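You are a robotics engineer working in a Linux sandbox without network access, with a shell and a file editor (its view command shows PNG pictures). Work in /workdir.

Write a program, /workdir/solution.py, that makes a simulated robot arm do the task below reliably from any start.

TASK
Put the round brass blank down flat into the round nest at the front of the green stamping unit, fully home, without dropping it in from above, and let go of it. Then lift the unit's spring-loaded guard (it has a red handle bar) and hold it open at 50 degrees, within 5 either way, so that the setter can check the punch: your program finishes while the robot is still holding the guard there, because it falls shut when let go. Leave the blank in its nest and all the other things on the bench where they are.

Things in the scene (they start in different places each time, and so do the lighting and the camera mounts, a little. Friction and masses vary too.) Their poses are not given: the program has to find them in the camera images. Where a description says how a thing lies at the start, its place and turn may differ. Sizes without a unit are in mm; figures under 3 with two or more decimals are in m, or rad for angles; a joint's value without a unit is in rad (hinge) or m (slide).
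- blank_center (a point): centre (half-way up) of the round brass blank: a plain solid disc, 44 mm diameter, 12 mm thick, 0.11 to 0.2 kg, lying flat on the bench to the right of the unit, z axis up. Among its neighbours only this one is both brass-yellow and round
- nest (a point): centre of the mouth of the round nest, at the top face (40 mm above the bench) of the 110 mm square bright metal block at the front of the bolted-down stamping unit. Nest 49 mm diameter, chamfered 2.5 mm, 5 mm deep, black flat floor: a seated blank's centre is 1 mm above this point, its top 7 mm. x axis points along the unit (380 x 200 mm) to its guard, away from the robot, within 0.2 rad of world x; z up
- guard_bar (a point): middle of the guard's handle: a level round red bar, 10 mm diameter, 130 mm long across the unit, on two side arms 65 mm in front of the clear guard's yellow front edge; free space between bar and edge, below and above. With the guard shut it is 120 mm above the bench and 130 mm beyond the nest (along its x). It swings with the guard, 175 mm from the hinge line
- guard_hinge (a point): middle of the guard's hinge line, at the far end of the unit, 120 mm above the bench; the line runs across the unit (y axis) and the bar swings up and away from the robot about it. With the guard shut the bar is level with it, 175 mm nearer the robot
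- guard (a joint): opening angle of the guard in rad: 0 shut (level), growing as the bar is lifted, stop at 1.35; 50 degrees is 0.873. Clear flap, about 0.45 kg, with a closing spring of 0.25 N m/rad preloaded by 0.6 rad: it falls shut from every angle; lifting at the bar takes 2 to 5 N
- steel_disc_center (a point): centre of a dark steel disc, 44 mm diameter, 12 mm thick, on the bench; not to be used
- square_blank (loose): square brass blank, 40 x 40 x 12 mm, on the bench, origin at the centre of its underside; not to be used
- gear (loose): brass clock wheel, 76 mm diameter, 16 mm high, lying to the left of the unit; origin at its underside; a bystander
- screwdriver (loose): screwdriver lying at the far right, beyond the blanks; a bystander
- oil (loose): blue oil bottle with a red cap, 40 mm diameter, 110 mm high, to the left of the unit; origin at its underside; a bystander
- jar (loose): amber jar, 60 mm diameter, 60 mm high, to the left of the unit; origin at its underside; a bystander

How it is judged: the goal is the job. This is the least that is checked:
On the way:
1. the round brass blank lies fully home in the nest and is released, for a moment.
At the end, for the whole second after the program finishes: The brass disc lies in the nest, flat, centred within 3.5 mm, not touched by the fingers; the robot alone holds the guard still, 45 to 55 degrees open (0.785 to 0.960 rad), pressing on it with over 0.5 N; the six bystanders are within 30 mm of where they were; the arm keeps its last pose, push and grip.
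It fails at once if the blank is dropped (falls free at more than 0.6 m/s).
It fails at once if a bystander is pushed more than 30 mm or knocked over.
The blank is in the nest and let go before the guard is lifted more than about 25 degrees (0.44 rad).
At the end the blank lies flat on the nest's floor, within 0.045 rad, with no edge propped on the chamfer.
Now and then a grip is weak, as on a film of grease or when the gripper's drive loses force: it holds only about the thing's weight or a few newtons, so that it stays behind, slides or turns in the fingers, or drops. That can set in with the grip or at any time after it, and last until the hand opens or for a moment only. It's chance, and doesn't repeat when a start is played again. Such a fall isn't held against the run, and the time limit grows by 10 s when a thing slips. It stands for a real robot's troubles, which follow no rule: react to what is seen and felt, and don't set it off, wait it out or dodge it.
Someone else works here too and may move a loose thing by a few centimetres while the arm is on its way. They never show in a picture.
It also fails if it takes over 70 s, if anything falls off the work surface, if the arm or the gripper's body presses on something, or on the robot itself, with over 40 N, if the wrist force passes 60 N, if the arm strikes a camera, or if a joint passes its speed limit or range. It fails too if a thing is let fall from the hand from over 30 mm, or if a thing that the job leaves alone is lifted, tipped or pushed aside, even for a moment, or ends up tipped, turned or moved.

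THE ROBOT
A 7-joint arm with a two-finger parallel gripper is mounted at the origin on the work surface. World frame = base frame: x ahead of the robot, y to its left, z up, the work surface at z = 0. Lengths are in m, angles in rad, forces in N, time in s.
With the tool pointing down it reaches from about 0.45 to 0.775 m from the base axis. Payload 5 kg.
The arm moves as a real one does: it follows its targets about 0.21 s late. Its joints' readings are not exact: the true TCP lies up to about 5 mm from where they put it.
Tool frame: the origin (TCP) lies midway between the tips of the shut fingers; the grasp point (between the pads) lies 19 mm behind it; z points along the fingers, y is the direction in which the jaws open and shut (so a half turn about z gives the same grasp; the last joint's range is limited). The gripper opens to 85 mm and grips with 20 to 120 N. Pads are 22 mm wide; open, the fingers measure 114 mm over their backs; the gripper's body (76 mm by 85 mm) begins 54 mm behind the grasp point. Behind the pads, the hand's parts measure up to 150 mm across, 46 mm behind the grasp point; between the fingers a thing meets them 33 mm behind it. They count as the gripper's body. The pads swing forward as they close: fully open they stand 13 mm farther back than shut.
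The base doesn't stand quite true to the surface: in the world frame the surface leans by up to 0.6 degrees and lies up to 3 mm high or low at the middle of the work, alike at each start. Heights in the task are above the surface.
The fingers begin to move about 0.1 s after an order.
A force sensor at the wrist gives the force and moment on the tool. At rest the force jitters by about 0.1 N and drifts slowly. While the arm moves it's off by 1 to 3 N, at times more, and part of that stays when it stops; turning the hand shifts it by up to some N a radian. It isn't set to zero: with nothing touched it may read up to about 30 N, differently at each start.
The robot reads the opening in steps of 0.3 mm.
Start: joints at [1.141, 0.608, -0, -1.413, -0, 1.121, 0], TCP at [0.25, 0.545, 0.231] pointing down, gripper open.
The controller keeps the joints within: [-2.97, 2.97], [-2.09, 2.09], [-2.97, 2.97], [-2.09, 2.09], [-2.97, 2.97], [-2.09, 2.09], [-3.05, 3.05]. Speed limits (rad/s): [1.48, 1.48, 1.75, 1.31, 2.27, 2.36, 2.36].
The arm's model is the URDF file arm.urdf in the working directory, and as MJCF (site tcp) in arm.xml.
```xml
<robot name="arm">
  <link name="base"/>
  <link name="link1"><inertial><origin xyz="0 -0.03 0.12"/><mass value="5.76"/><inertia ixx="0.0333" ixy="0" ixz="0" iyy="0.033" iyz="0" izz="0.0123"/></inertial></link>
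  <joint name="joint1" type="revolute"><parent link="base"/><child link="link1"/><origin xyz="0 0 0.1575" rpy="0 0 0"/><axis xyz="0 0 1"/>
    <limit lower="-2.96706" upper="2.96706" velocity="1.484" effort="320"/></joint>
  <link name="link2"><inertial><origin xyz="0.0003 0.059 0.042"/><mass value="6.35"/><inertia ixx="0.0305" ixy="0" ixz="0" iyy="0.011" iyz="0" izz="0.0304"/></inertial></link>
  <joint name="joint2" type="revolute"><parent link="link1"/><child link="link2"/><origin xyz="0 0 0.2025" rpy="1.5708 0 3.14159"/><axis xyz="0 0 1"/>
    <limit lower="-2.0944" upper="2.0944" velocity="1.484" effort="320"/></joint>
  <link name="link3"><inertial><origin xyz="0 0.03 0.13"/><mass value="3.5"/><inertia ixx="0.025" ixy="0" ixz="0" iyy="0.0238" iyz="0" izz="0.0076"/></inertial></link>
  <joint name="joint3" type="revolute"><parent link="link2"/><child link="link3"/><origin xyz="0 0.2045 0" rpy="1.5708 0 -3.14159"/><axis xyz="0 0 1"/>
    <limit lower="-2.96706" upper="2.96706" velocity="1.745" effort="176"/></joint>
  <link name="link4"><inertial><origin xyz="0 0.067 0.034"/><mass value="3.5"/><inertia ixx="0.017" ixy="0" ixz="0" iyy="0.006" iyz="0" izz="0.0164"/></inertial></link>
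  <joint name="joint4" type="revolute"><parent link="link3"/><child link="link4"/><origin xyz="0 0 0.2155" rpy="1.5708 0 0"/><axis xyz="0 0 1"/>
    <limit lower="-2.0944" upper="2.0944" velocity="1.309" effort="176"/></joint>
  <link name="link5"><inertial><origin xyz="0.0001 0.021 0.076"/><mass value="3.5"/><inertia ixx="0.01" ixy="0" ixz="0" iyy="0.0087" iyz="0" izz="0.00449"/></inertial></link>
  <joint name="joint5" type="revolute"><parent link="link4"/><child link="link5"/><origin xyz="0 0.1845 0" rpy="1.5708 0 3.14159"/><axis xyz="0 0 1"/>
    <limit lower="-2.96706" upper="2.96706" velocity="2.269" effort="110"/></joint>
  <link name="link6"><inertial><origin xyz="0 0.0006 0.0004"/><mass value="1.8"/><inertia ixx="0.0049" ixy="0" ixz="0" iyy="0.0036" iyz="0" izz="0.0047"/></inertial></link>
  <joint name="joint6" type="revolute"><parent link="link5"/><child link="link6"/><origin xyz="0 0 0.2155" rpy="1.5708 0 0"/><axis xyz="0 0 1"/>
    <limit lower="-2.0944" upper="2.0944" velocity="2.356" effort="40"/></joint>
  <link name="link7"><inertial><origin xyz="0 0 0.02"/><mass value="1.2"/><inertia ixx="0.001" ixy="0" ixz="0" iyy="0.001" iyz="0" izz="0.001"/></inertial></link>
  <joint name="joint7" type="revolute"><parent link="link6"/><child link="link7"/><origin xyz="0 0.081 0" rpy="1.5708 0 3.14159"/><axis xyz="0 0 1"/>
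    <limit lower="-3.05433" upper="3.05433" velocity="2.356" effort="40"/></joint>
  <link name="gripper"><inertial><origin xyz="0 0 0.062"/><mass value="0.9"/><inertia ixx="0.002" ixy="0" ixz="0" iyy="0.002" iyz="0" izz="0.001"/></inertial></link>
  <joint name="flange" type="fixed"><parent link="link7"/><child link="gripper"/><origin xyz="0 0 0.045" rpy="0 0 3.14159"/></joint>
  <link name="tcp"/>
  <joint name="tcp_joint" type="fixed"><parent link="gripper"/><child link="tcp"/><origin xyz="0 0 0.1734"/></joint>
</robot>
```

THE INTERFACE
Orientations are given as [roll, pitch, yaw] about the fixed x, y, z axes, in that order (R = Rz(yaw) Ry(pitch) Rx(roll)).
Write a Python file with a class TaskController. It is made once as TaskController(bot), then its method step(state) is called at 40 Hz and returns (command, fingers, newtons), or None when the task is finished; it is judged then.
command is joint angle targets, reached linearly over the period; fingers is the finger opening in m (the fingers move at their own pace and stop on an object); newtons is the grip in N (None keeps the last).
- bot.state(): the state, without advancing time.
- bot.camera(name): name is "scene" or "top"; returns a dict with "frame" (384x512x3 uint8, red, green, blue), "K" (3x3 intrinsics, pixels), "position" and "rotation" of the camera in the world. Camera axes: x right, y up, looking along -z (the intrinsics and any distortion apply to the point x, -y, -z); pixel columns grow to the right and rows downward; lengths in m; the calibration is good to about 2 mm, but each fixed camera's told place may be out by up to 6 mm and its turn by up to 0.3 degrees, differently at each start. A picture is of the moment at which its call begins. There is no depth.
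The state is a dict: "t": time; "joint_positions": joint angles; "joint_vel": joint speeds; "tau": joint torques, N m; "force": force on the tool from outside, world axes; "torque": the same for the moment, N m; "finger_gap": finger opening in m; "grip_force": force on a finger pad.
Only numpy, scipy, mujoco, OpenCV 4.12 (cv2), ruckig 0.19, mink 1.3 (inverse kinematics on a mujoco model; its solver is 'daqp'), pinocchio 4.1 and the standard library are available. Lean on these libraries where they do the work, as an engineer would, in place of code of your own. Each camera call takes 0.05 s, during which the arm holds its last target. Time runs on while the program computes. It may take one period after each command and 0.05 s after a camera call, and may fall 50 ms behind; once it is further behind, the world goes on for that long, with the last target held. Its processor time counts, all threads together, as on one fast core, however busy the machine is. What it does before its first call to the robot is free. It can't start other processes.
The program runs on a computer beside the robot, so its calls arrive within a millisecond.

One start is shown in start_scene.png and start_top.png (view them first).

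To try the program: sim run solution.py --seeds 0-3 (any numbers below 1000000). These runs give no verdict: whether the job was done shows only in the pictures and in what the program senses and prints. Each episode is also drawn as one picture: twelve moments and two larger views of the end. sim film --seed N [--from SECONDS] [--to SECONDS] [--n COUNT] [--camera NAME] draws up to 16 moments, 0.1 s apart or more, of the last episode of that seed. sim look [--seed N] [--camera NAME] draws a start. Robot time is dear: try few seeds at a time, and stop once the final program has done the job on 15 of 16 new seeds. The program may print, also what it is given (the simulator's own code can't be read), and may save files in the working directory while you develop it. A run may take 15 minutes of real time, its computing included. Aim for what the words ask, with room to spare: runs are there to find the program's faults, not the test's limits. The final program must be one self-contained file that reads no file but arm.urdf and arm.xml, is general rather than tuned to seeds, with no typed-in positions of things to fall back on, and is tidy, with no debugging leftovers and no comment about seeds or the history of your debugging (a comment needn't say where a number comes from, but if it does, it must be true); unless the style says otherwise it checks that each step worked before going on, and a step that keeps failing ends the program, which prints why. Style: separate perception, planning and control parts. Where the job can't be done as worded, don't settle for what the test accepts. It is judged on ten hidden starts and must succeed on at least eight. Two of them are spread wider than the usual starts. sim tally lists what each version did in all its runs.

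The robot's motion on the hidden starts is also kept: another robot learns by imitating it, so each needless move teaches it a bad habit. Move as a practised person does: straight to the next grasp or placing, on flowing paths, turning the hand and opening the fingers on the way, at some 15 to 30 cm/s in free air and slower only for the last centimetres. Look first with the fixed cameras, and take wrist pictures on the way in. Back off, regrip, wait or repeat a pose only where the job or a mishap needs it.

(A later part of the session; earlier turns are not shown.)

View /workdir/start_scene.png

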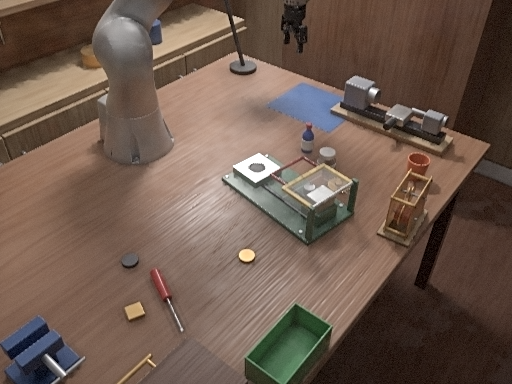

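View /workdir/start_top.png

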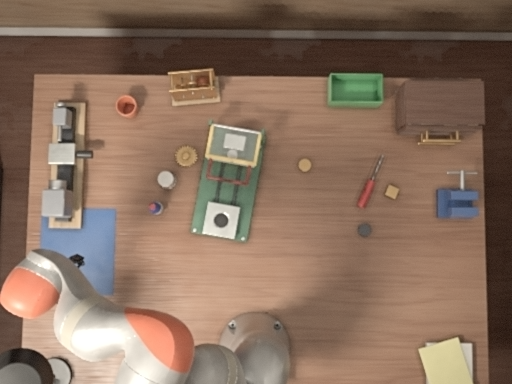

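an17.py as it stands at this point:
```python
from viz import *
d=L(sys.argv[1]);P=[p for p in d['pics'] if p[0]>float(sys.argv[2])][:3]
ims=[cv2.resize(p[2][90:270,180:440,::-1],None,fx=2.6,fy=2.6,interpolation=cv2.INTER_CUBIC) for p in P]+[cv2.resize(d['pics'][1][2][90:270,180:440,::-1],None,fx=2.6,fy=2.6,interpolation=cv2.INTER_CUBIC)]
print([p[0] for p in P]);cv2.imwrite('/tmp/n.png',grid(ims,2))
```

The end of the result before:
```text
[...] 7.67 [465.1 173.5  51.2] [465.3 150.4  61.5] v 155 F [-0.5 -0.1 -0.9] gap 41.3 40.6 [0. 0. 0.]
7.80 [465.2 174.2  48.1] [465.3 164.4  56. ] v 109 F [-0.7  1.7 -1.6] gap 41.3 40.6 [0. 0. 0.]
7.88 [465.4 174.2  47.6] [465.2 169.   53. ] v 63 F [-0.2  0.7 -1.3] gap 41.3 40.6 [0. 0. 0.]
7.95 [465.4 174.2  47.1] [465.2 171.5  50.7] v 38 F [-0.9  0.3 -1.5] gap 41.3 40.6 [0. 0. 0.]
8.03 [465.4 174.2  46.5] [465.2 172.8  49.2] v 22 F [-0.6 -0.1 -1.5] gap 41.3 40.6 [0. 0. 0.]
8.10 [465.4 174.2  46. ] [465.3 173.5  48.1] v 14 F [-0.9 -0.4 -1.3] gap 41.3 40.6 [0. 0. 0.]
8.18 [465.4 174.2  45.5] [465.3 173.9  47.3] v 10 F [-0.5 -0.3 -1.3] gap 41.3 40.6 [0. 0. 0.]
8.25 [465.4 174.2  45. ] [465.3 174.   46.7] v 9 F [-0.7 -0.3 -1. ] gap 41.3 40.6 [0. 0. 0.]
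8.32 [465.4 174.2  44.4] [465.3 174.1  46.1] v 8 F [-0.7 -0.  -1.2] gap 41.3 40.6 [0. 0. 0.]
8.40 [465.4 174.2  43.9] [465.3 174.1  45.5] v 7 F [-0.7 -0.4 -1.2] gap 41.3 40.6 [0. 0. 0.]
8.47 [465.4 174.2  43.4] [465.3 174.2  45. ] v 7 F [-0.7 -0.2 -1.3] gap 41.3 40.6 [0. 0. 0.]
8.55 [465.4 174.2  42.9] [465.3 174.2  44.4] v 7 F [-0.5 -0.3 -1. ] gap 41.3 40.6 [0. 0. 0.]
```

```bash
cd /workdir && awk 'length>100' solution.py; python - <<'E'
import re,ast
s=open('/workdir/solution.py').read()
names=set(re.findall(r'\b[A-Z][A-Z_]{2,}\b',s))|{n.name for n in ast.walk(ast.parse(s)) if isinstance(n,(ast.FunctionDef,ast.ClassDef))}
print([n for n in names if len(re.findall(r'\b'+n+r'\b',s))<2])
E
grep -n -i "seed\|debug\|todo" solution.py; grep -n "#" solution.py | grep -v -- "-----"; sed -n 1,52p solution.py; md5sum solution.py; sim run solution.py --seeds 200-203
```

```text
['ZYZ', 'TaskController', '__post_init__', 'TM_SQDIFF', 'BORDER_REPLICATE', 'INPAINT_TELEA', 'BORDER_CONSTANT', 'INTER_LINEAR', '__getitem__', 'MORPH_OPEN']
29:# The bench's surface in the arm's readings, z = SURFACE @ [x, y, 1], calibrated by touch.
31:# The TCP's usual error (outward, sideways) at 0.5 m reach, and its growth with reach,
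32:# calibrated against the cameras and the nest's walls. The filter refines both.
35:# The things. Unit frame: origin on the bench under the nest, x towards the guard.
43:# Outlines as (x from, x to, half width).
49:# The hand.
53:GRIP_HEIGHT = 0.0065  # fingertips above the blank's underside: they clear the block
54:BAR_DEPTH = 0.020     # bar behind the TCP
56:BLANK_SQUEEZE = 0.030  # ordered opening; the fingers only get there without the blank
122:# Perception
125:CELL = 0.002  # size of a pixel in a plan view
126:SEAT_TOLERANCE = 0.007  # the blank's play in the nest, plus the error of seeing it
127:NEST_DARK_DEPTH = 0.0017  # in pictures the nest is dark from this depth down
128:# A pad and its backing as they show in pictures: half width, inner and outer face counted
129:# from the gripping face, and how far short of the fingertip they seem to end.
131:FINGER_ROW_DOUBT = 0.7  # pixels: where the fingers seem to end depends on the light
132:ARM_WANDER = 0.003  # change of the arm's level error, per distance moved
237:    BLUR = 0.35  # softness of an edge, pixels
238:    KINSHIP = 4.0  # neighbouring pixels err alike, so they tell less than their number says
352:            in_nest = view.point(pixel, on_block[2] - sunk)  # seated, or tipped over the rim
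372:    # A blob stands out against both its sides in every direction; a line does not.
442:    # First the whole-pixel shift at which the fingers darken the backdrop most.
490:        "top": [0.003] * 3 + [0.003] * 3,  # a camera's shift and turn
492:        "arm": [0.0015, 0.0015, 0.0004],   # further error of the TCP: outward, sideways, up
493:        "arm_slope": [0.003, 0.003],       # growth of the first two with reach
496:        "held": [0.01] * 3,                # top of the gripped blank in the tool frame
644:        # What the scene camera will see behind the hand: this picture, less the blank.
761:# Planning
764:INNER_REACH = 0.418  # the elbow's limit, with the tool pointing down
765:BAR_LEAN = 0.28      # hooks the near finger under the bar, so that friction need not carry it
941:# Control
944:CREEP_SPEED = 0.007  # the arm is stiff: a touch at this speed peaks near 25 N
945:LIGHT_TOUCH, TOUCH, BUMP, JAM = 1.8, 4.0, 15.0, 45.0  # newtons
946:SPRINGINESS, YIELDING = 0.00007, 0.0005  # how the arm gives way: m per N, and m/s per N
1047:        # Follows the sensor's offset and drift, but is too slow to follow a contact.
1123:# The task
1127:SWING_LOSS = 0.025  # opening angle lost as the arm gives way and the bar creeps along the pads
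1128:FLOOR_TOLERANCE = 0.0015  # the chamfer holds a blank at least 2.5 mm above the floor
1136:        self.watch = None  # check that runs every period and raises a Mishap
1174:    # Moving and looking
1233:    # The blank
1319:        lift_off = arm.hand.position[2] + 0.001  # until then the blank presses on the bench
1391:    # The guard
1457:        for _ in range(round(0.4 / PERIOD)):  # come to rest, without squeezing or pushing
"""Seat the round brass blank in the stamping unit's nest, then hold the guard open.

The cameras and the arm are each off by more than the nest's clearance, so perception
keeps one Kalman filter over their errors and the places of the things. It is fed with
sightings of the nest, the blank and the hand. Touch tells whether the blank is home.

Parts: perception (where things are), planning (which way to go), control (how the arm
follows), and the task, which strings them together and checks each step.

A "point" is in the bench frame (z = 0 on the surface). A "pose" is in the coordinates
of the arm's readings: [x, y, z, lean about x, lean about y, heading of the jaws].
"""
from collections import deque
from dataclasses import dataclass

import cv2
import mink
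import mujoco
import numpy as np
from ruckig import InputParameter, OutputParameter, Result, Ruckig
from scipy.interpolate import BSpline
from scipy.optimize import approx_fprime, least_squares
from scipy.spatial.transform import Rotation
from scipy.special import expit

PERIOD = 0.025
UP = np.array([0.0, 0.0, 1.0])

# The bench's surface in the arm's readings, z = SURFACE @ [x, y, 1], calibrated by touch.
SURFACE = np.array([0.0019, -0.0042, -0.00006])
# The TCP's usual error (outward, sideways) at 0.5 m reach, and its growth with reach,
# calibrated against the cameras and the nest's walls. The filter refines both.
ARM_ERROR, ARM_ERROR_SLOPE = np.array([-0.0016, -0.0022]), np.array([-0.0023, -0.0043])

# The things. Unit frame: origin on the bench under the nest, x towards the guard.
BLANK_RADIUS, BLANK_HEIGHT = 0.022, 0.012
NEST_RADIUS, NEST_CHAMFER, NEST_DEPTH = 0.0245, 0.0025, 0.005
BLOCK_HALF, BLOCK_TOP, PLATE_TOP = 0.055, 0.040, 0.015
NEST_FLOOR = BLOCK_TOP - NEST_DEPTH
HINGE_X, HINGE_Z, BAR_REACH, BAR_HALF = 0.305, 0.120, 0.175, 0.065
FRAME_REACH, FRAME_HALF = 0.106, 0.079
GUARD_ANGLE = np.radians(50)
# Outlines as (x from, x to, half width).
BLOCK = (-BLOCK_HALF, BLOCK_HALF, BLOCK_HALF)
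PLATE = (-0.060, 0.320, 0.100)
HANDLE = (0.125, 0.195, 0.070)
FLAP = (0.190, 0.315, 0.095)

# The hand.
PAD_HALF_WIDTH, PAD_LENGTH, FINGER_THICKNESS = 0.011, 0.0375, 0.0145
KNUCKLE_HALF_SPAN, KNUCKLE_HALF_WIDTH = 0.070, 0.020
SENSOR_TO_TCP = 0.22
de1637c5732f4cce52f7cb4e76b75175  solution.py
seed 200: ran (15.17 s, 0.17 s of it while the program computed)
  peaks (forces smoothed over 0.04 s; joint_speed as a share of its limit): {'wrist_N': 22.09, 'joint_speed': 0.57}
  printed:
    8.7 s: floor felt, +0.3 mm from its level
    9.7 s: the blank lies in its seat
    13.9 s: the guard is held at 49.4 degrees
seed 201: ran (13.83 s, 0.13 s of it while the program computed)
  peaks (forces smoothed over 0.04 s; joint_speed as a share of its limit): {'wrist_N': 20.89, 'joint_speed': 0.47}
  printed:
    7.5 s: floor felt, +0.3 mm from its level
    8.5 s: the blank lies in its seat
    12.5 s: the guard is held at 50.3 degrees
seed 202: ran (15.67 s, 0.14 s of it while the program computed)
  peaks (forces smoothed over 0.04 s; joint_speed as a share of its limit): {'wrist_N': 24.5, 'joint_speed': 0.44}
  printed:
    9.3 s: floor felt, +0.2 mm from its level
    10.3 s: the blank lies in its seat
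    14.4 s: the guard is held at 49.5 degrees
seed 203: ran (14.61 s, 0.13 s of it while the program computed)
  peaks (forces smoothed over 0.04 s; joint_speed as a share of its limit): {'wrist_N': 20.91, 'joint_speed': 0.51}; upsets: ['blank was moved 23 mm at 3.6 s']
  printed:
    8.2 s: floor felt, +0.1 mm from its level
    9.2 s: the blank lies in its seat
    13.3 s: the guard is held at 50.6 degrees
seed 200 drawn, picture: /workdir/pics/film_96_200.png
seed 201 drawn, picture: /workdir/pics/film_96_201.png
seed 202 drawn, picture: /workdir/pics/film_96_202.png
seed 203 drawn, picture: /workdir/pics/film_96_203.png
4 run
```

```bash
cd /workdir && sim run solution.py --seeds 204-207
```

View /workdir/pics/film_96_203.png

```text
seed 204: ran (15.18 s, 0.16 s of it while the program computed)
  peaks (forces smoothed over 0.04 s; joint_speed as a share of its limit): {'wrist_N': 21.2, 'joint_speed': 0.54}
  printed:
    8.7 s: floor felt, +0.2 mm from its level
    9.7 s: the blank lies in its seat
    13.9 s: the guard is held at 48.5 degrees
seed 205: ran (15.91 s, 0.16 s of it while the program computed)
  peaks (forces smoothed over 0.04 s; joint_speed as a share of its limit): {'wrist_N': 21.66, 'joint_speed': 0.54}; upsets: ['blank was moved 21 mm at 3.8 s']
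  printed:
    9.4 s: floor felt, -0.0 mm from its level
    10.4 s: the blank lies in its seat
    14.6 s: the guard is held at 48.4 degrees
seed 206: ran (17.19 s, 0.17 s of it while the program computed)
  peaks (forces smoothed over 0.04 s; joint_speed as a share of its limit): {'wrist_N': 17.27, 'joint_speed': 0.49}; upsets: ['blank was moved 22 mm at 3.6 s']
  printed:
    5.4 s: the blank slipped out of the fingers
    10.9 s: floor felt, +0.2 mm from its level
    11.9 s: the blank lies in its seat
    15.9 s: the guard is held at 49.6 degrees
seed 207: ran (15.37 s, 0.14 s of it while the program computed)
  peaks (forces smoothed over 0.04 s; joint_speed as a share of its limit): {'wrist_N': 22.1, 'joint_speed': 0.47}; upsets: ['blank was moved 16 mm at 3.3 s']
  printed:
    9.0 s: floor felt, +0.3 mm from its level
    10.0 s: the blank lies in its seat
    14.1 s: the guard is held at 48.6 degrees
seed 204 drawn, picture: /workdir/pics/film_100_204.png
seed 205 drawn, picture: /workdir/pics/film_100_205.png
seed 206 drawn, picture: /workdir/pics/film_100_206.png
seed 207 drawn, picture: /workdir/pics/film_100_207.png
4 run
```

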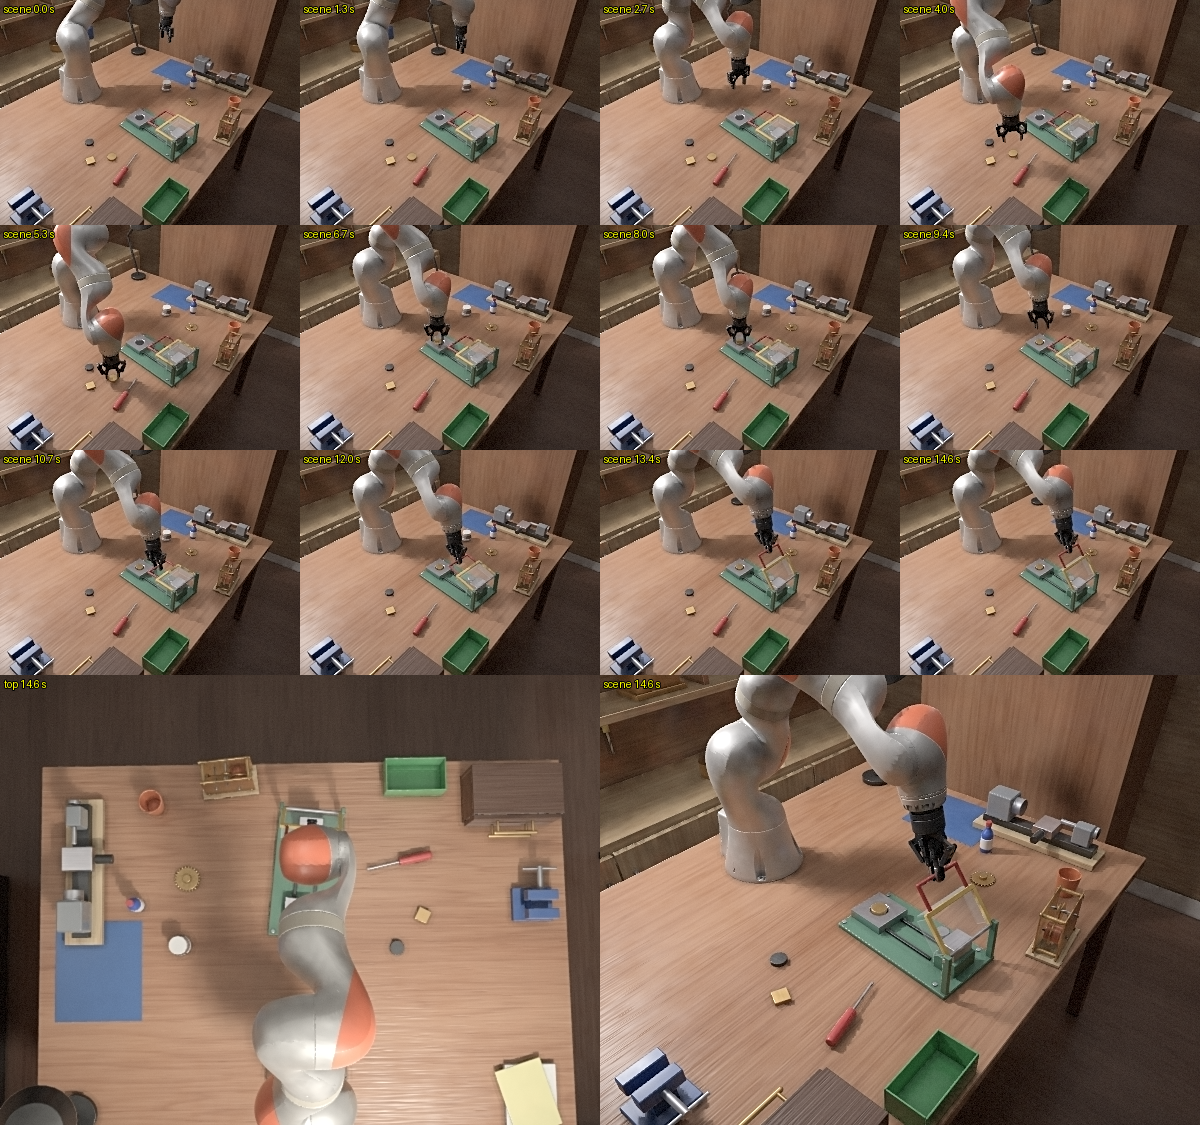

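```bash
cd /workdir && sim run solution.py --seeds 208-211 && sim run solution.py --seeds 212-215
```

```text
seed 208: ran (15.0 s, 0.12 s of it while the program computed)
  peaks (forces smoothed over 0.04 s; joint_speed as a share of its limit): {'wrist_N': 18.83, 'joint_speed': 0.45}
  printed:
    8.7 s: floor felt, +0.0 mm from its level
    9.7 s: the blank lies in its seat
    13.7 s: the guard is held at 50.4 degrees
seed 209: ran (14.73 s, 0.16 s of it while the program computed)
  peaks (forces smoothed over 0.04 s; joint_speed as a share of its limit): {'wrist_N': 20.34, 'joint_speed': 0.6}
  printed:
    8.4 s: floor felt, +0.4 mm from its level
    9.4 s: the blank lies in its seat
    13.4 s: the guard is held at 49.0 degrees
seed 210: ran (15.52 s, 0.15 s of it while the program computed)
  peaks (forces smoothed over 0.04 s; joint_speed as a share of its limit): {'wrist_N': 17.95, 'joint_speed': 0.44}; upsets: ['blank was moved 23 mm at 3.6 s']
  printed:
    9.0 s: floor felt, +0.3 mm from its level
    10.0 s: the blank lies in its seat
    14.2 s: the guard is held at 48.6 degrees
seed 211: ran (15.0 s, 0.12 s of it while the program computed)
  peaks (forces smoothed over 0.04 s; joint_speed as a share of its limit): {'wrist_N': 23.79, 'joint_speed': 0.46}; upsets: ['blank was moved 22 mm at 3.5 s']
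  printed:
    8.5 s: floor felt, +0.5 mm from its level
    9.5 s: the blank lies in its seat
    13.7 s: the guard is held at 49.5 degrees
seed 208 drawn, picture: /workdir/pics/film_104_208.png
seed 209 drawn, picture: /workdir/pics/film_104_209.png
seed 210 drawn, picture: /workdir/pics/film_104_210.png
seed 211 drawn, picture: /workdir/pics/film_104_211.png
4 run
seed 212: ran (15.81 s, 0.16 s of it while the program computed)
  peaks (forces smoothed over 0.04 s; joint_speed as a share of its limit): {'wrist_N': 17.72, 'joint_speed': 0.45}
  printed:
    8.7 s: floor felt, +0.4 mm from its level
    9.7 s: the blank lies in its seat
    14.5 s: the guard is held at 49.5 degrees
seed 213: ran (16.13 s, 0.16 s of it while the program computed)
  peaks (forces smoothed over 0.04 s; joint_speed as a share of its limit): {'wrist_N': 19.85, 'joint_speed': 0.52}
  printed:
    9.8 s: floor felt, +0.2 mm from its level
    10.8 s: the blank lies in its seat
    14.8 s: the guard is held at 48.1 degrees
seed 214: ran (14.92 s, 0.15 s of it while the program computed)
  peaks (forces smoothed over 0.04 s; joint_speed as a share of its limit): {'wrist_N': 22.92, 'joint_speed': 0.46}; upsets: ['blank was moved 24 mm at 3.5 s']
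  printed:
    8.6 s: floor felt, +0.3 mm from its level
    9.6 s: the blank lies in its seat
    13.6 s: the guard is held at 50.0 degrees
seed 215: ran (14.94 s, 0.14 s of it while the program computed)
  peaks (forces smoothed over 0.04 s; joint_speed as a share of its limit): {'wrist_N': 19.68, 'joint_speed': 0.45}; upsets: ['blank was moved 25 mm at 3.7 s']
  printed:
    8.6 s: floor felt, -0.1 mm from its level
    9.6 s: the blank lies in its seat
    13.6 s: the guard is held at 49.9 degrees
seed 212 drawn, picture: /workdir/pics/film_108_212.png
seed 213 drawn, picture: /workdir/pics/film_108_213.png
seed 214 drawn, picture: /workdir/pics/film_108_214.png
seed 215 drawn, picture: /workdir/pics/film_108_215.png
4 run
```

```bash
cd /workdir && python - <<'E'
import cv2,glob,numpy as np
ims=[]
for s in range(200,216):
    im=cv2.imread(glob.glob(f'pics/film_*_{s}.png')[0])[675:,600:];c=cv2.resize(im[110:330,200:460],None,fx=1.7,fy=1.7,interpolation=cv2.INTER_CUBIC);cv2.putText(c,str(s),(5,20),0,.7,(0,255,255),2);ims.append(c)
cv2.imwrite('/tmp/n.png',np.vstack([np.hstack(ims[i:i+4]) for i in range(0,16,4)]))
E
md5sum solution.py; sim tally
```

View /tmp/n.png

```text
de1637c5732f4cce52f7cb4e76b75175  solution.py
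versions 1-10: 48 runs
version 11, dev_run.py: 5 runs, on seeds 1,4,8,11,14; peak wrist force 26 N, highest fall 0 mm, largest shift of a thing to be left alone 0 mm
version 12, dev_run.py: 7 runs, on seeds 10,12,15,19,21-23; peak wrist force 31 N, highest fall 0 mm, largest shift of a thing to be left alone 0 mm
version 13, dev_run.py: 4 runs, on seeds 12,15,19,21; peak wrist force 41 N, highest fall 0 mm, largest shift of a thing to be left alone 0 mm
version 14, dev_run.py: 4 runs, on seeds 15,19,24-25; peak wrist force 21 N, highest fall 0 mm, largest shift of a thing to be left alone 0 mm
version 15, dev_run.py: 3 runs, on seeds 12,24-25; peak wrist force 46 N, highest fall 1 mm, largest shift of a thing to be left alone 0 mm
version 16, dev_run.py: 3 runs, on seeds 19,24-25; peak wrist force 44 N, highest fall 0 mm, largest shift of a thing to be left alone 0 mm
version 17, dev_run.py: 2 runs, on seeds 19,25; peak wrist force 45 N, highest fall 0 mm, largest shift of a thing to be left alone 0 mm
version 18, dev_run.py: 4 runs, on seeds 15,19,24-25; peak wrist force 35 N, highest fall 44 mm, largest shift of a thing to be left alone 0 mm
version 19, solution.py: 8 runs, on seeds 100-107; peak wrist force 22 N, highest fall 0 mm, largest shift of a thing to be left alone 0 mm
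version 20, dev_run.py: 2 runs, on seeds 104,107; peak wrist force 22 N, highest fall 0 mm, largest shift of a thing to be left alone 0 mm
version 21, dev_run.py: 2 runs, on seeds 104,107; peak wrist force 21 N, highest fall 0 mm, largest shift of a thing to be left alone 0 mm
version 22, solution.py as it stands: 16 runs, on seeds 200-215; peak wrist force 24 N, highest fall 0 mm, largest shift of a thing to be left alone 0 mm
```

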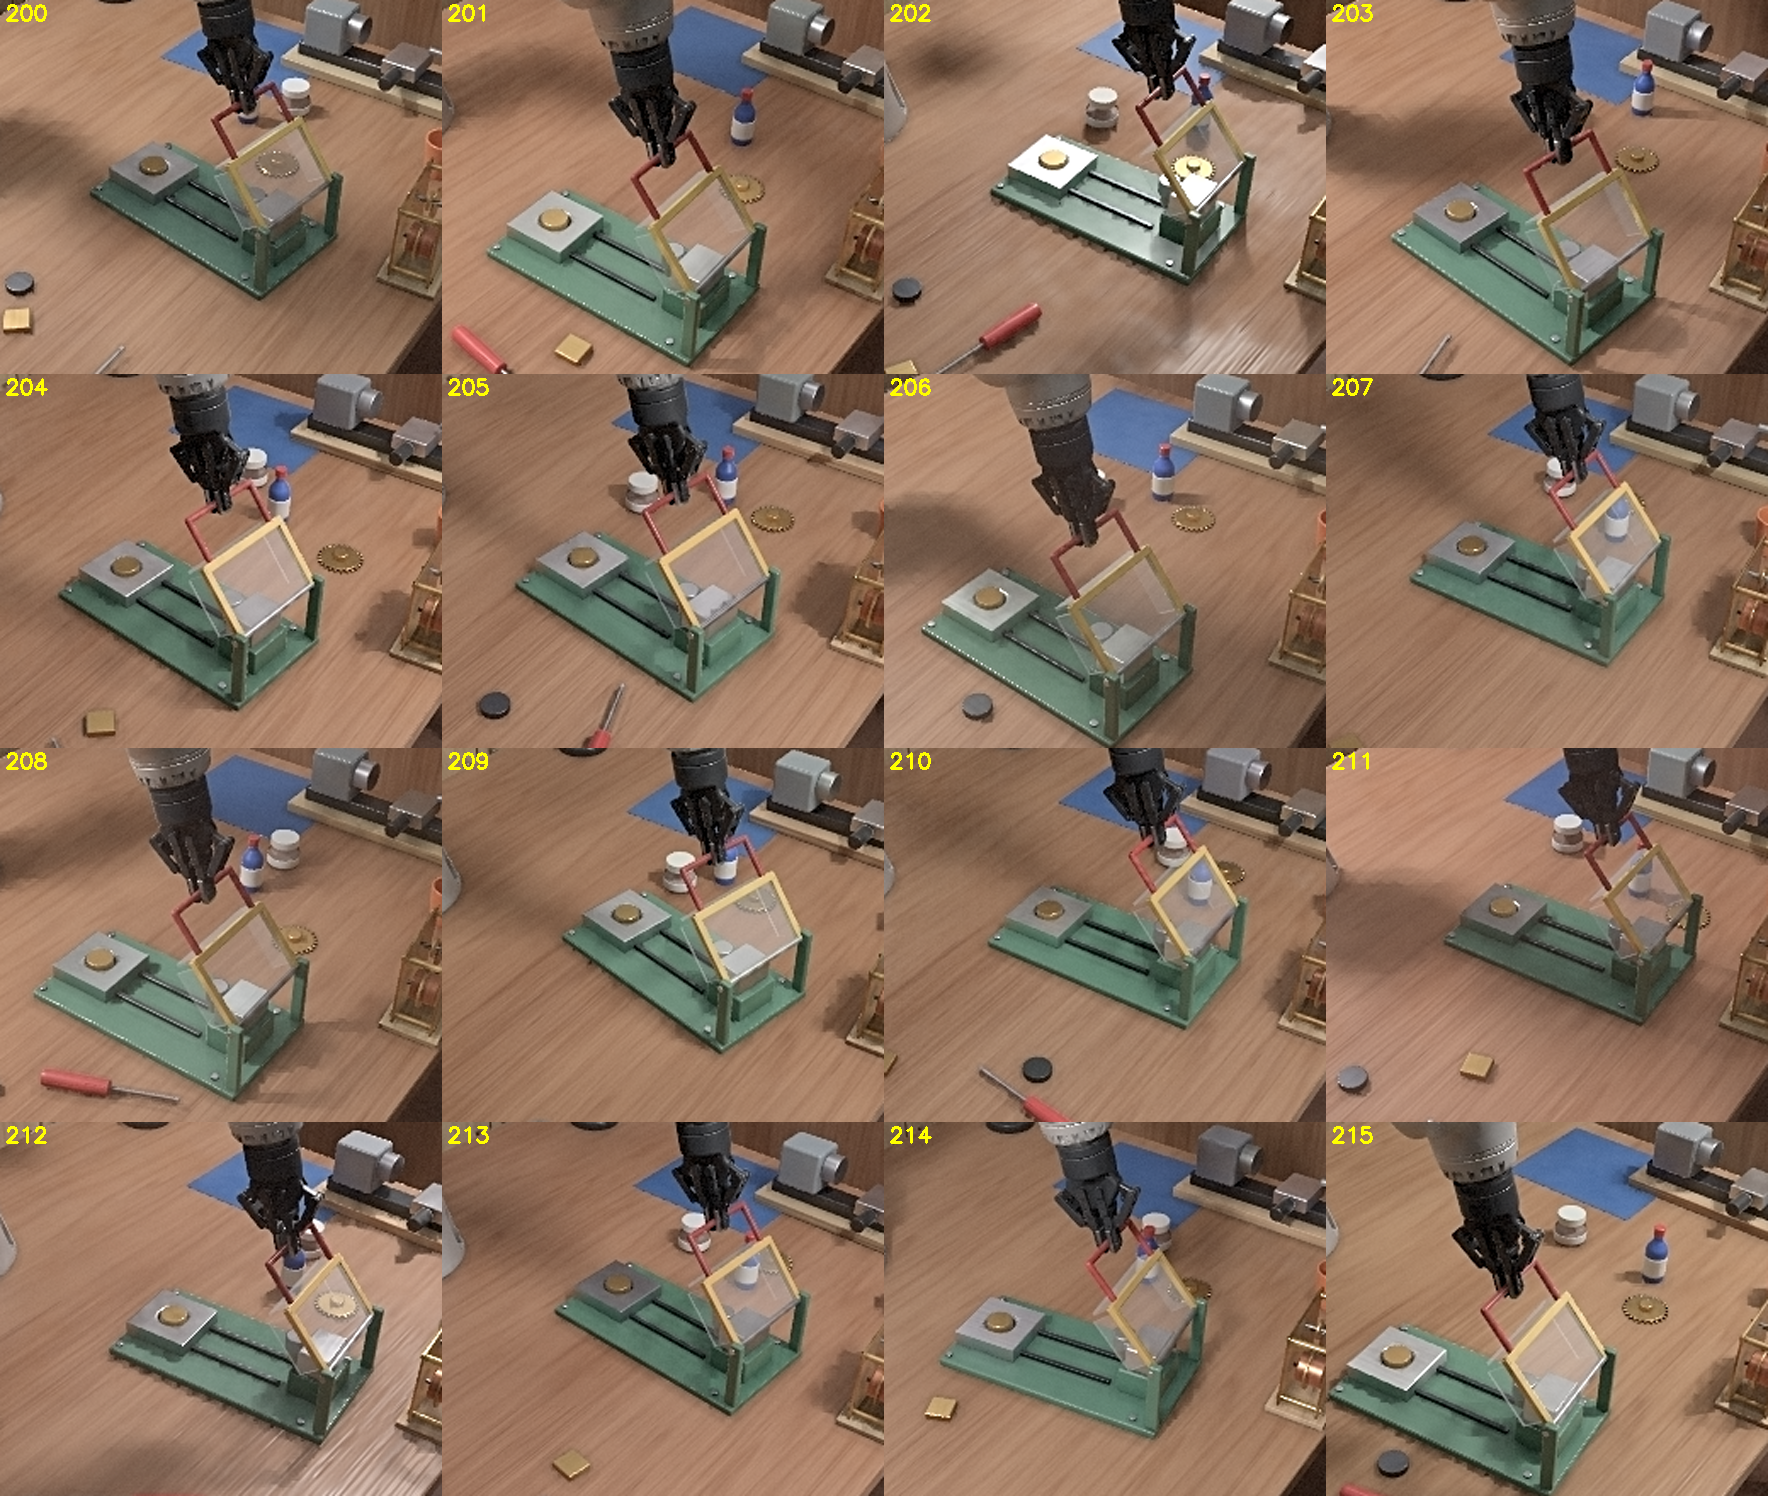

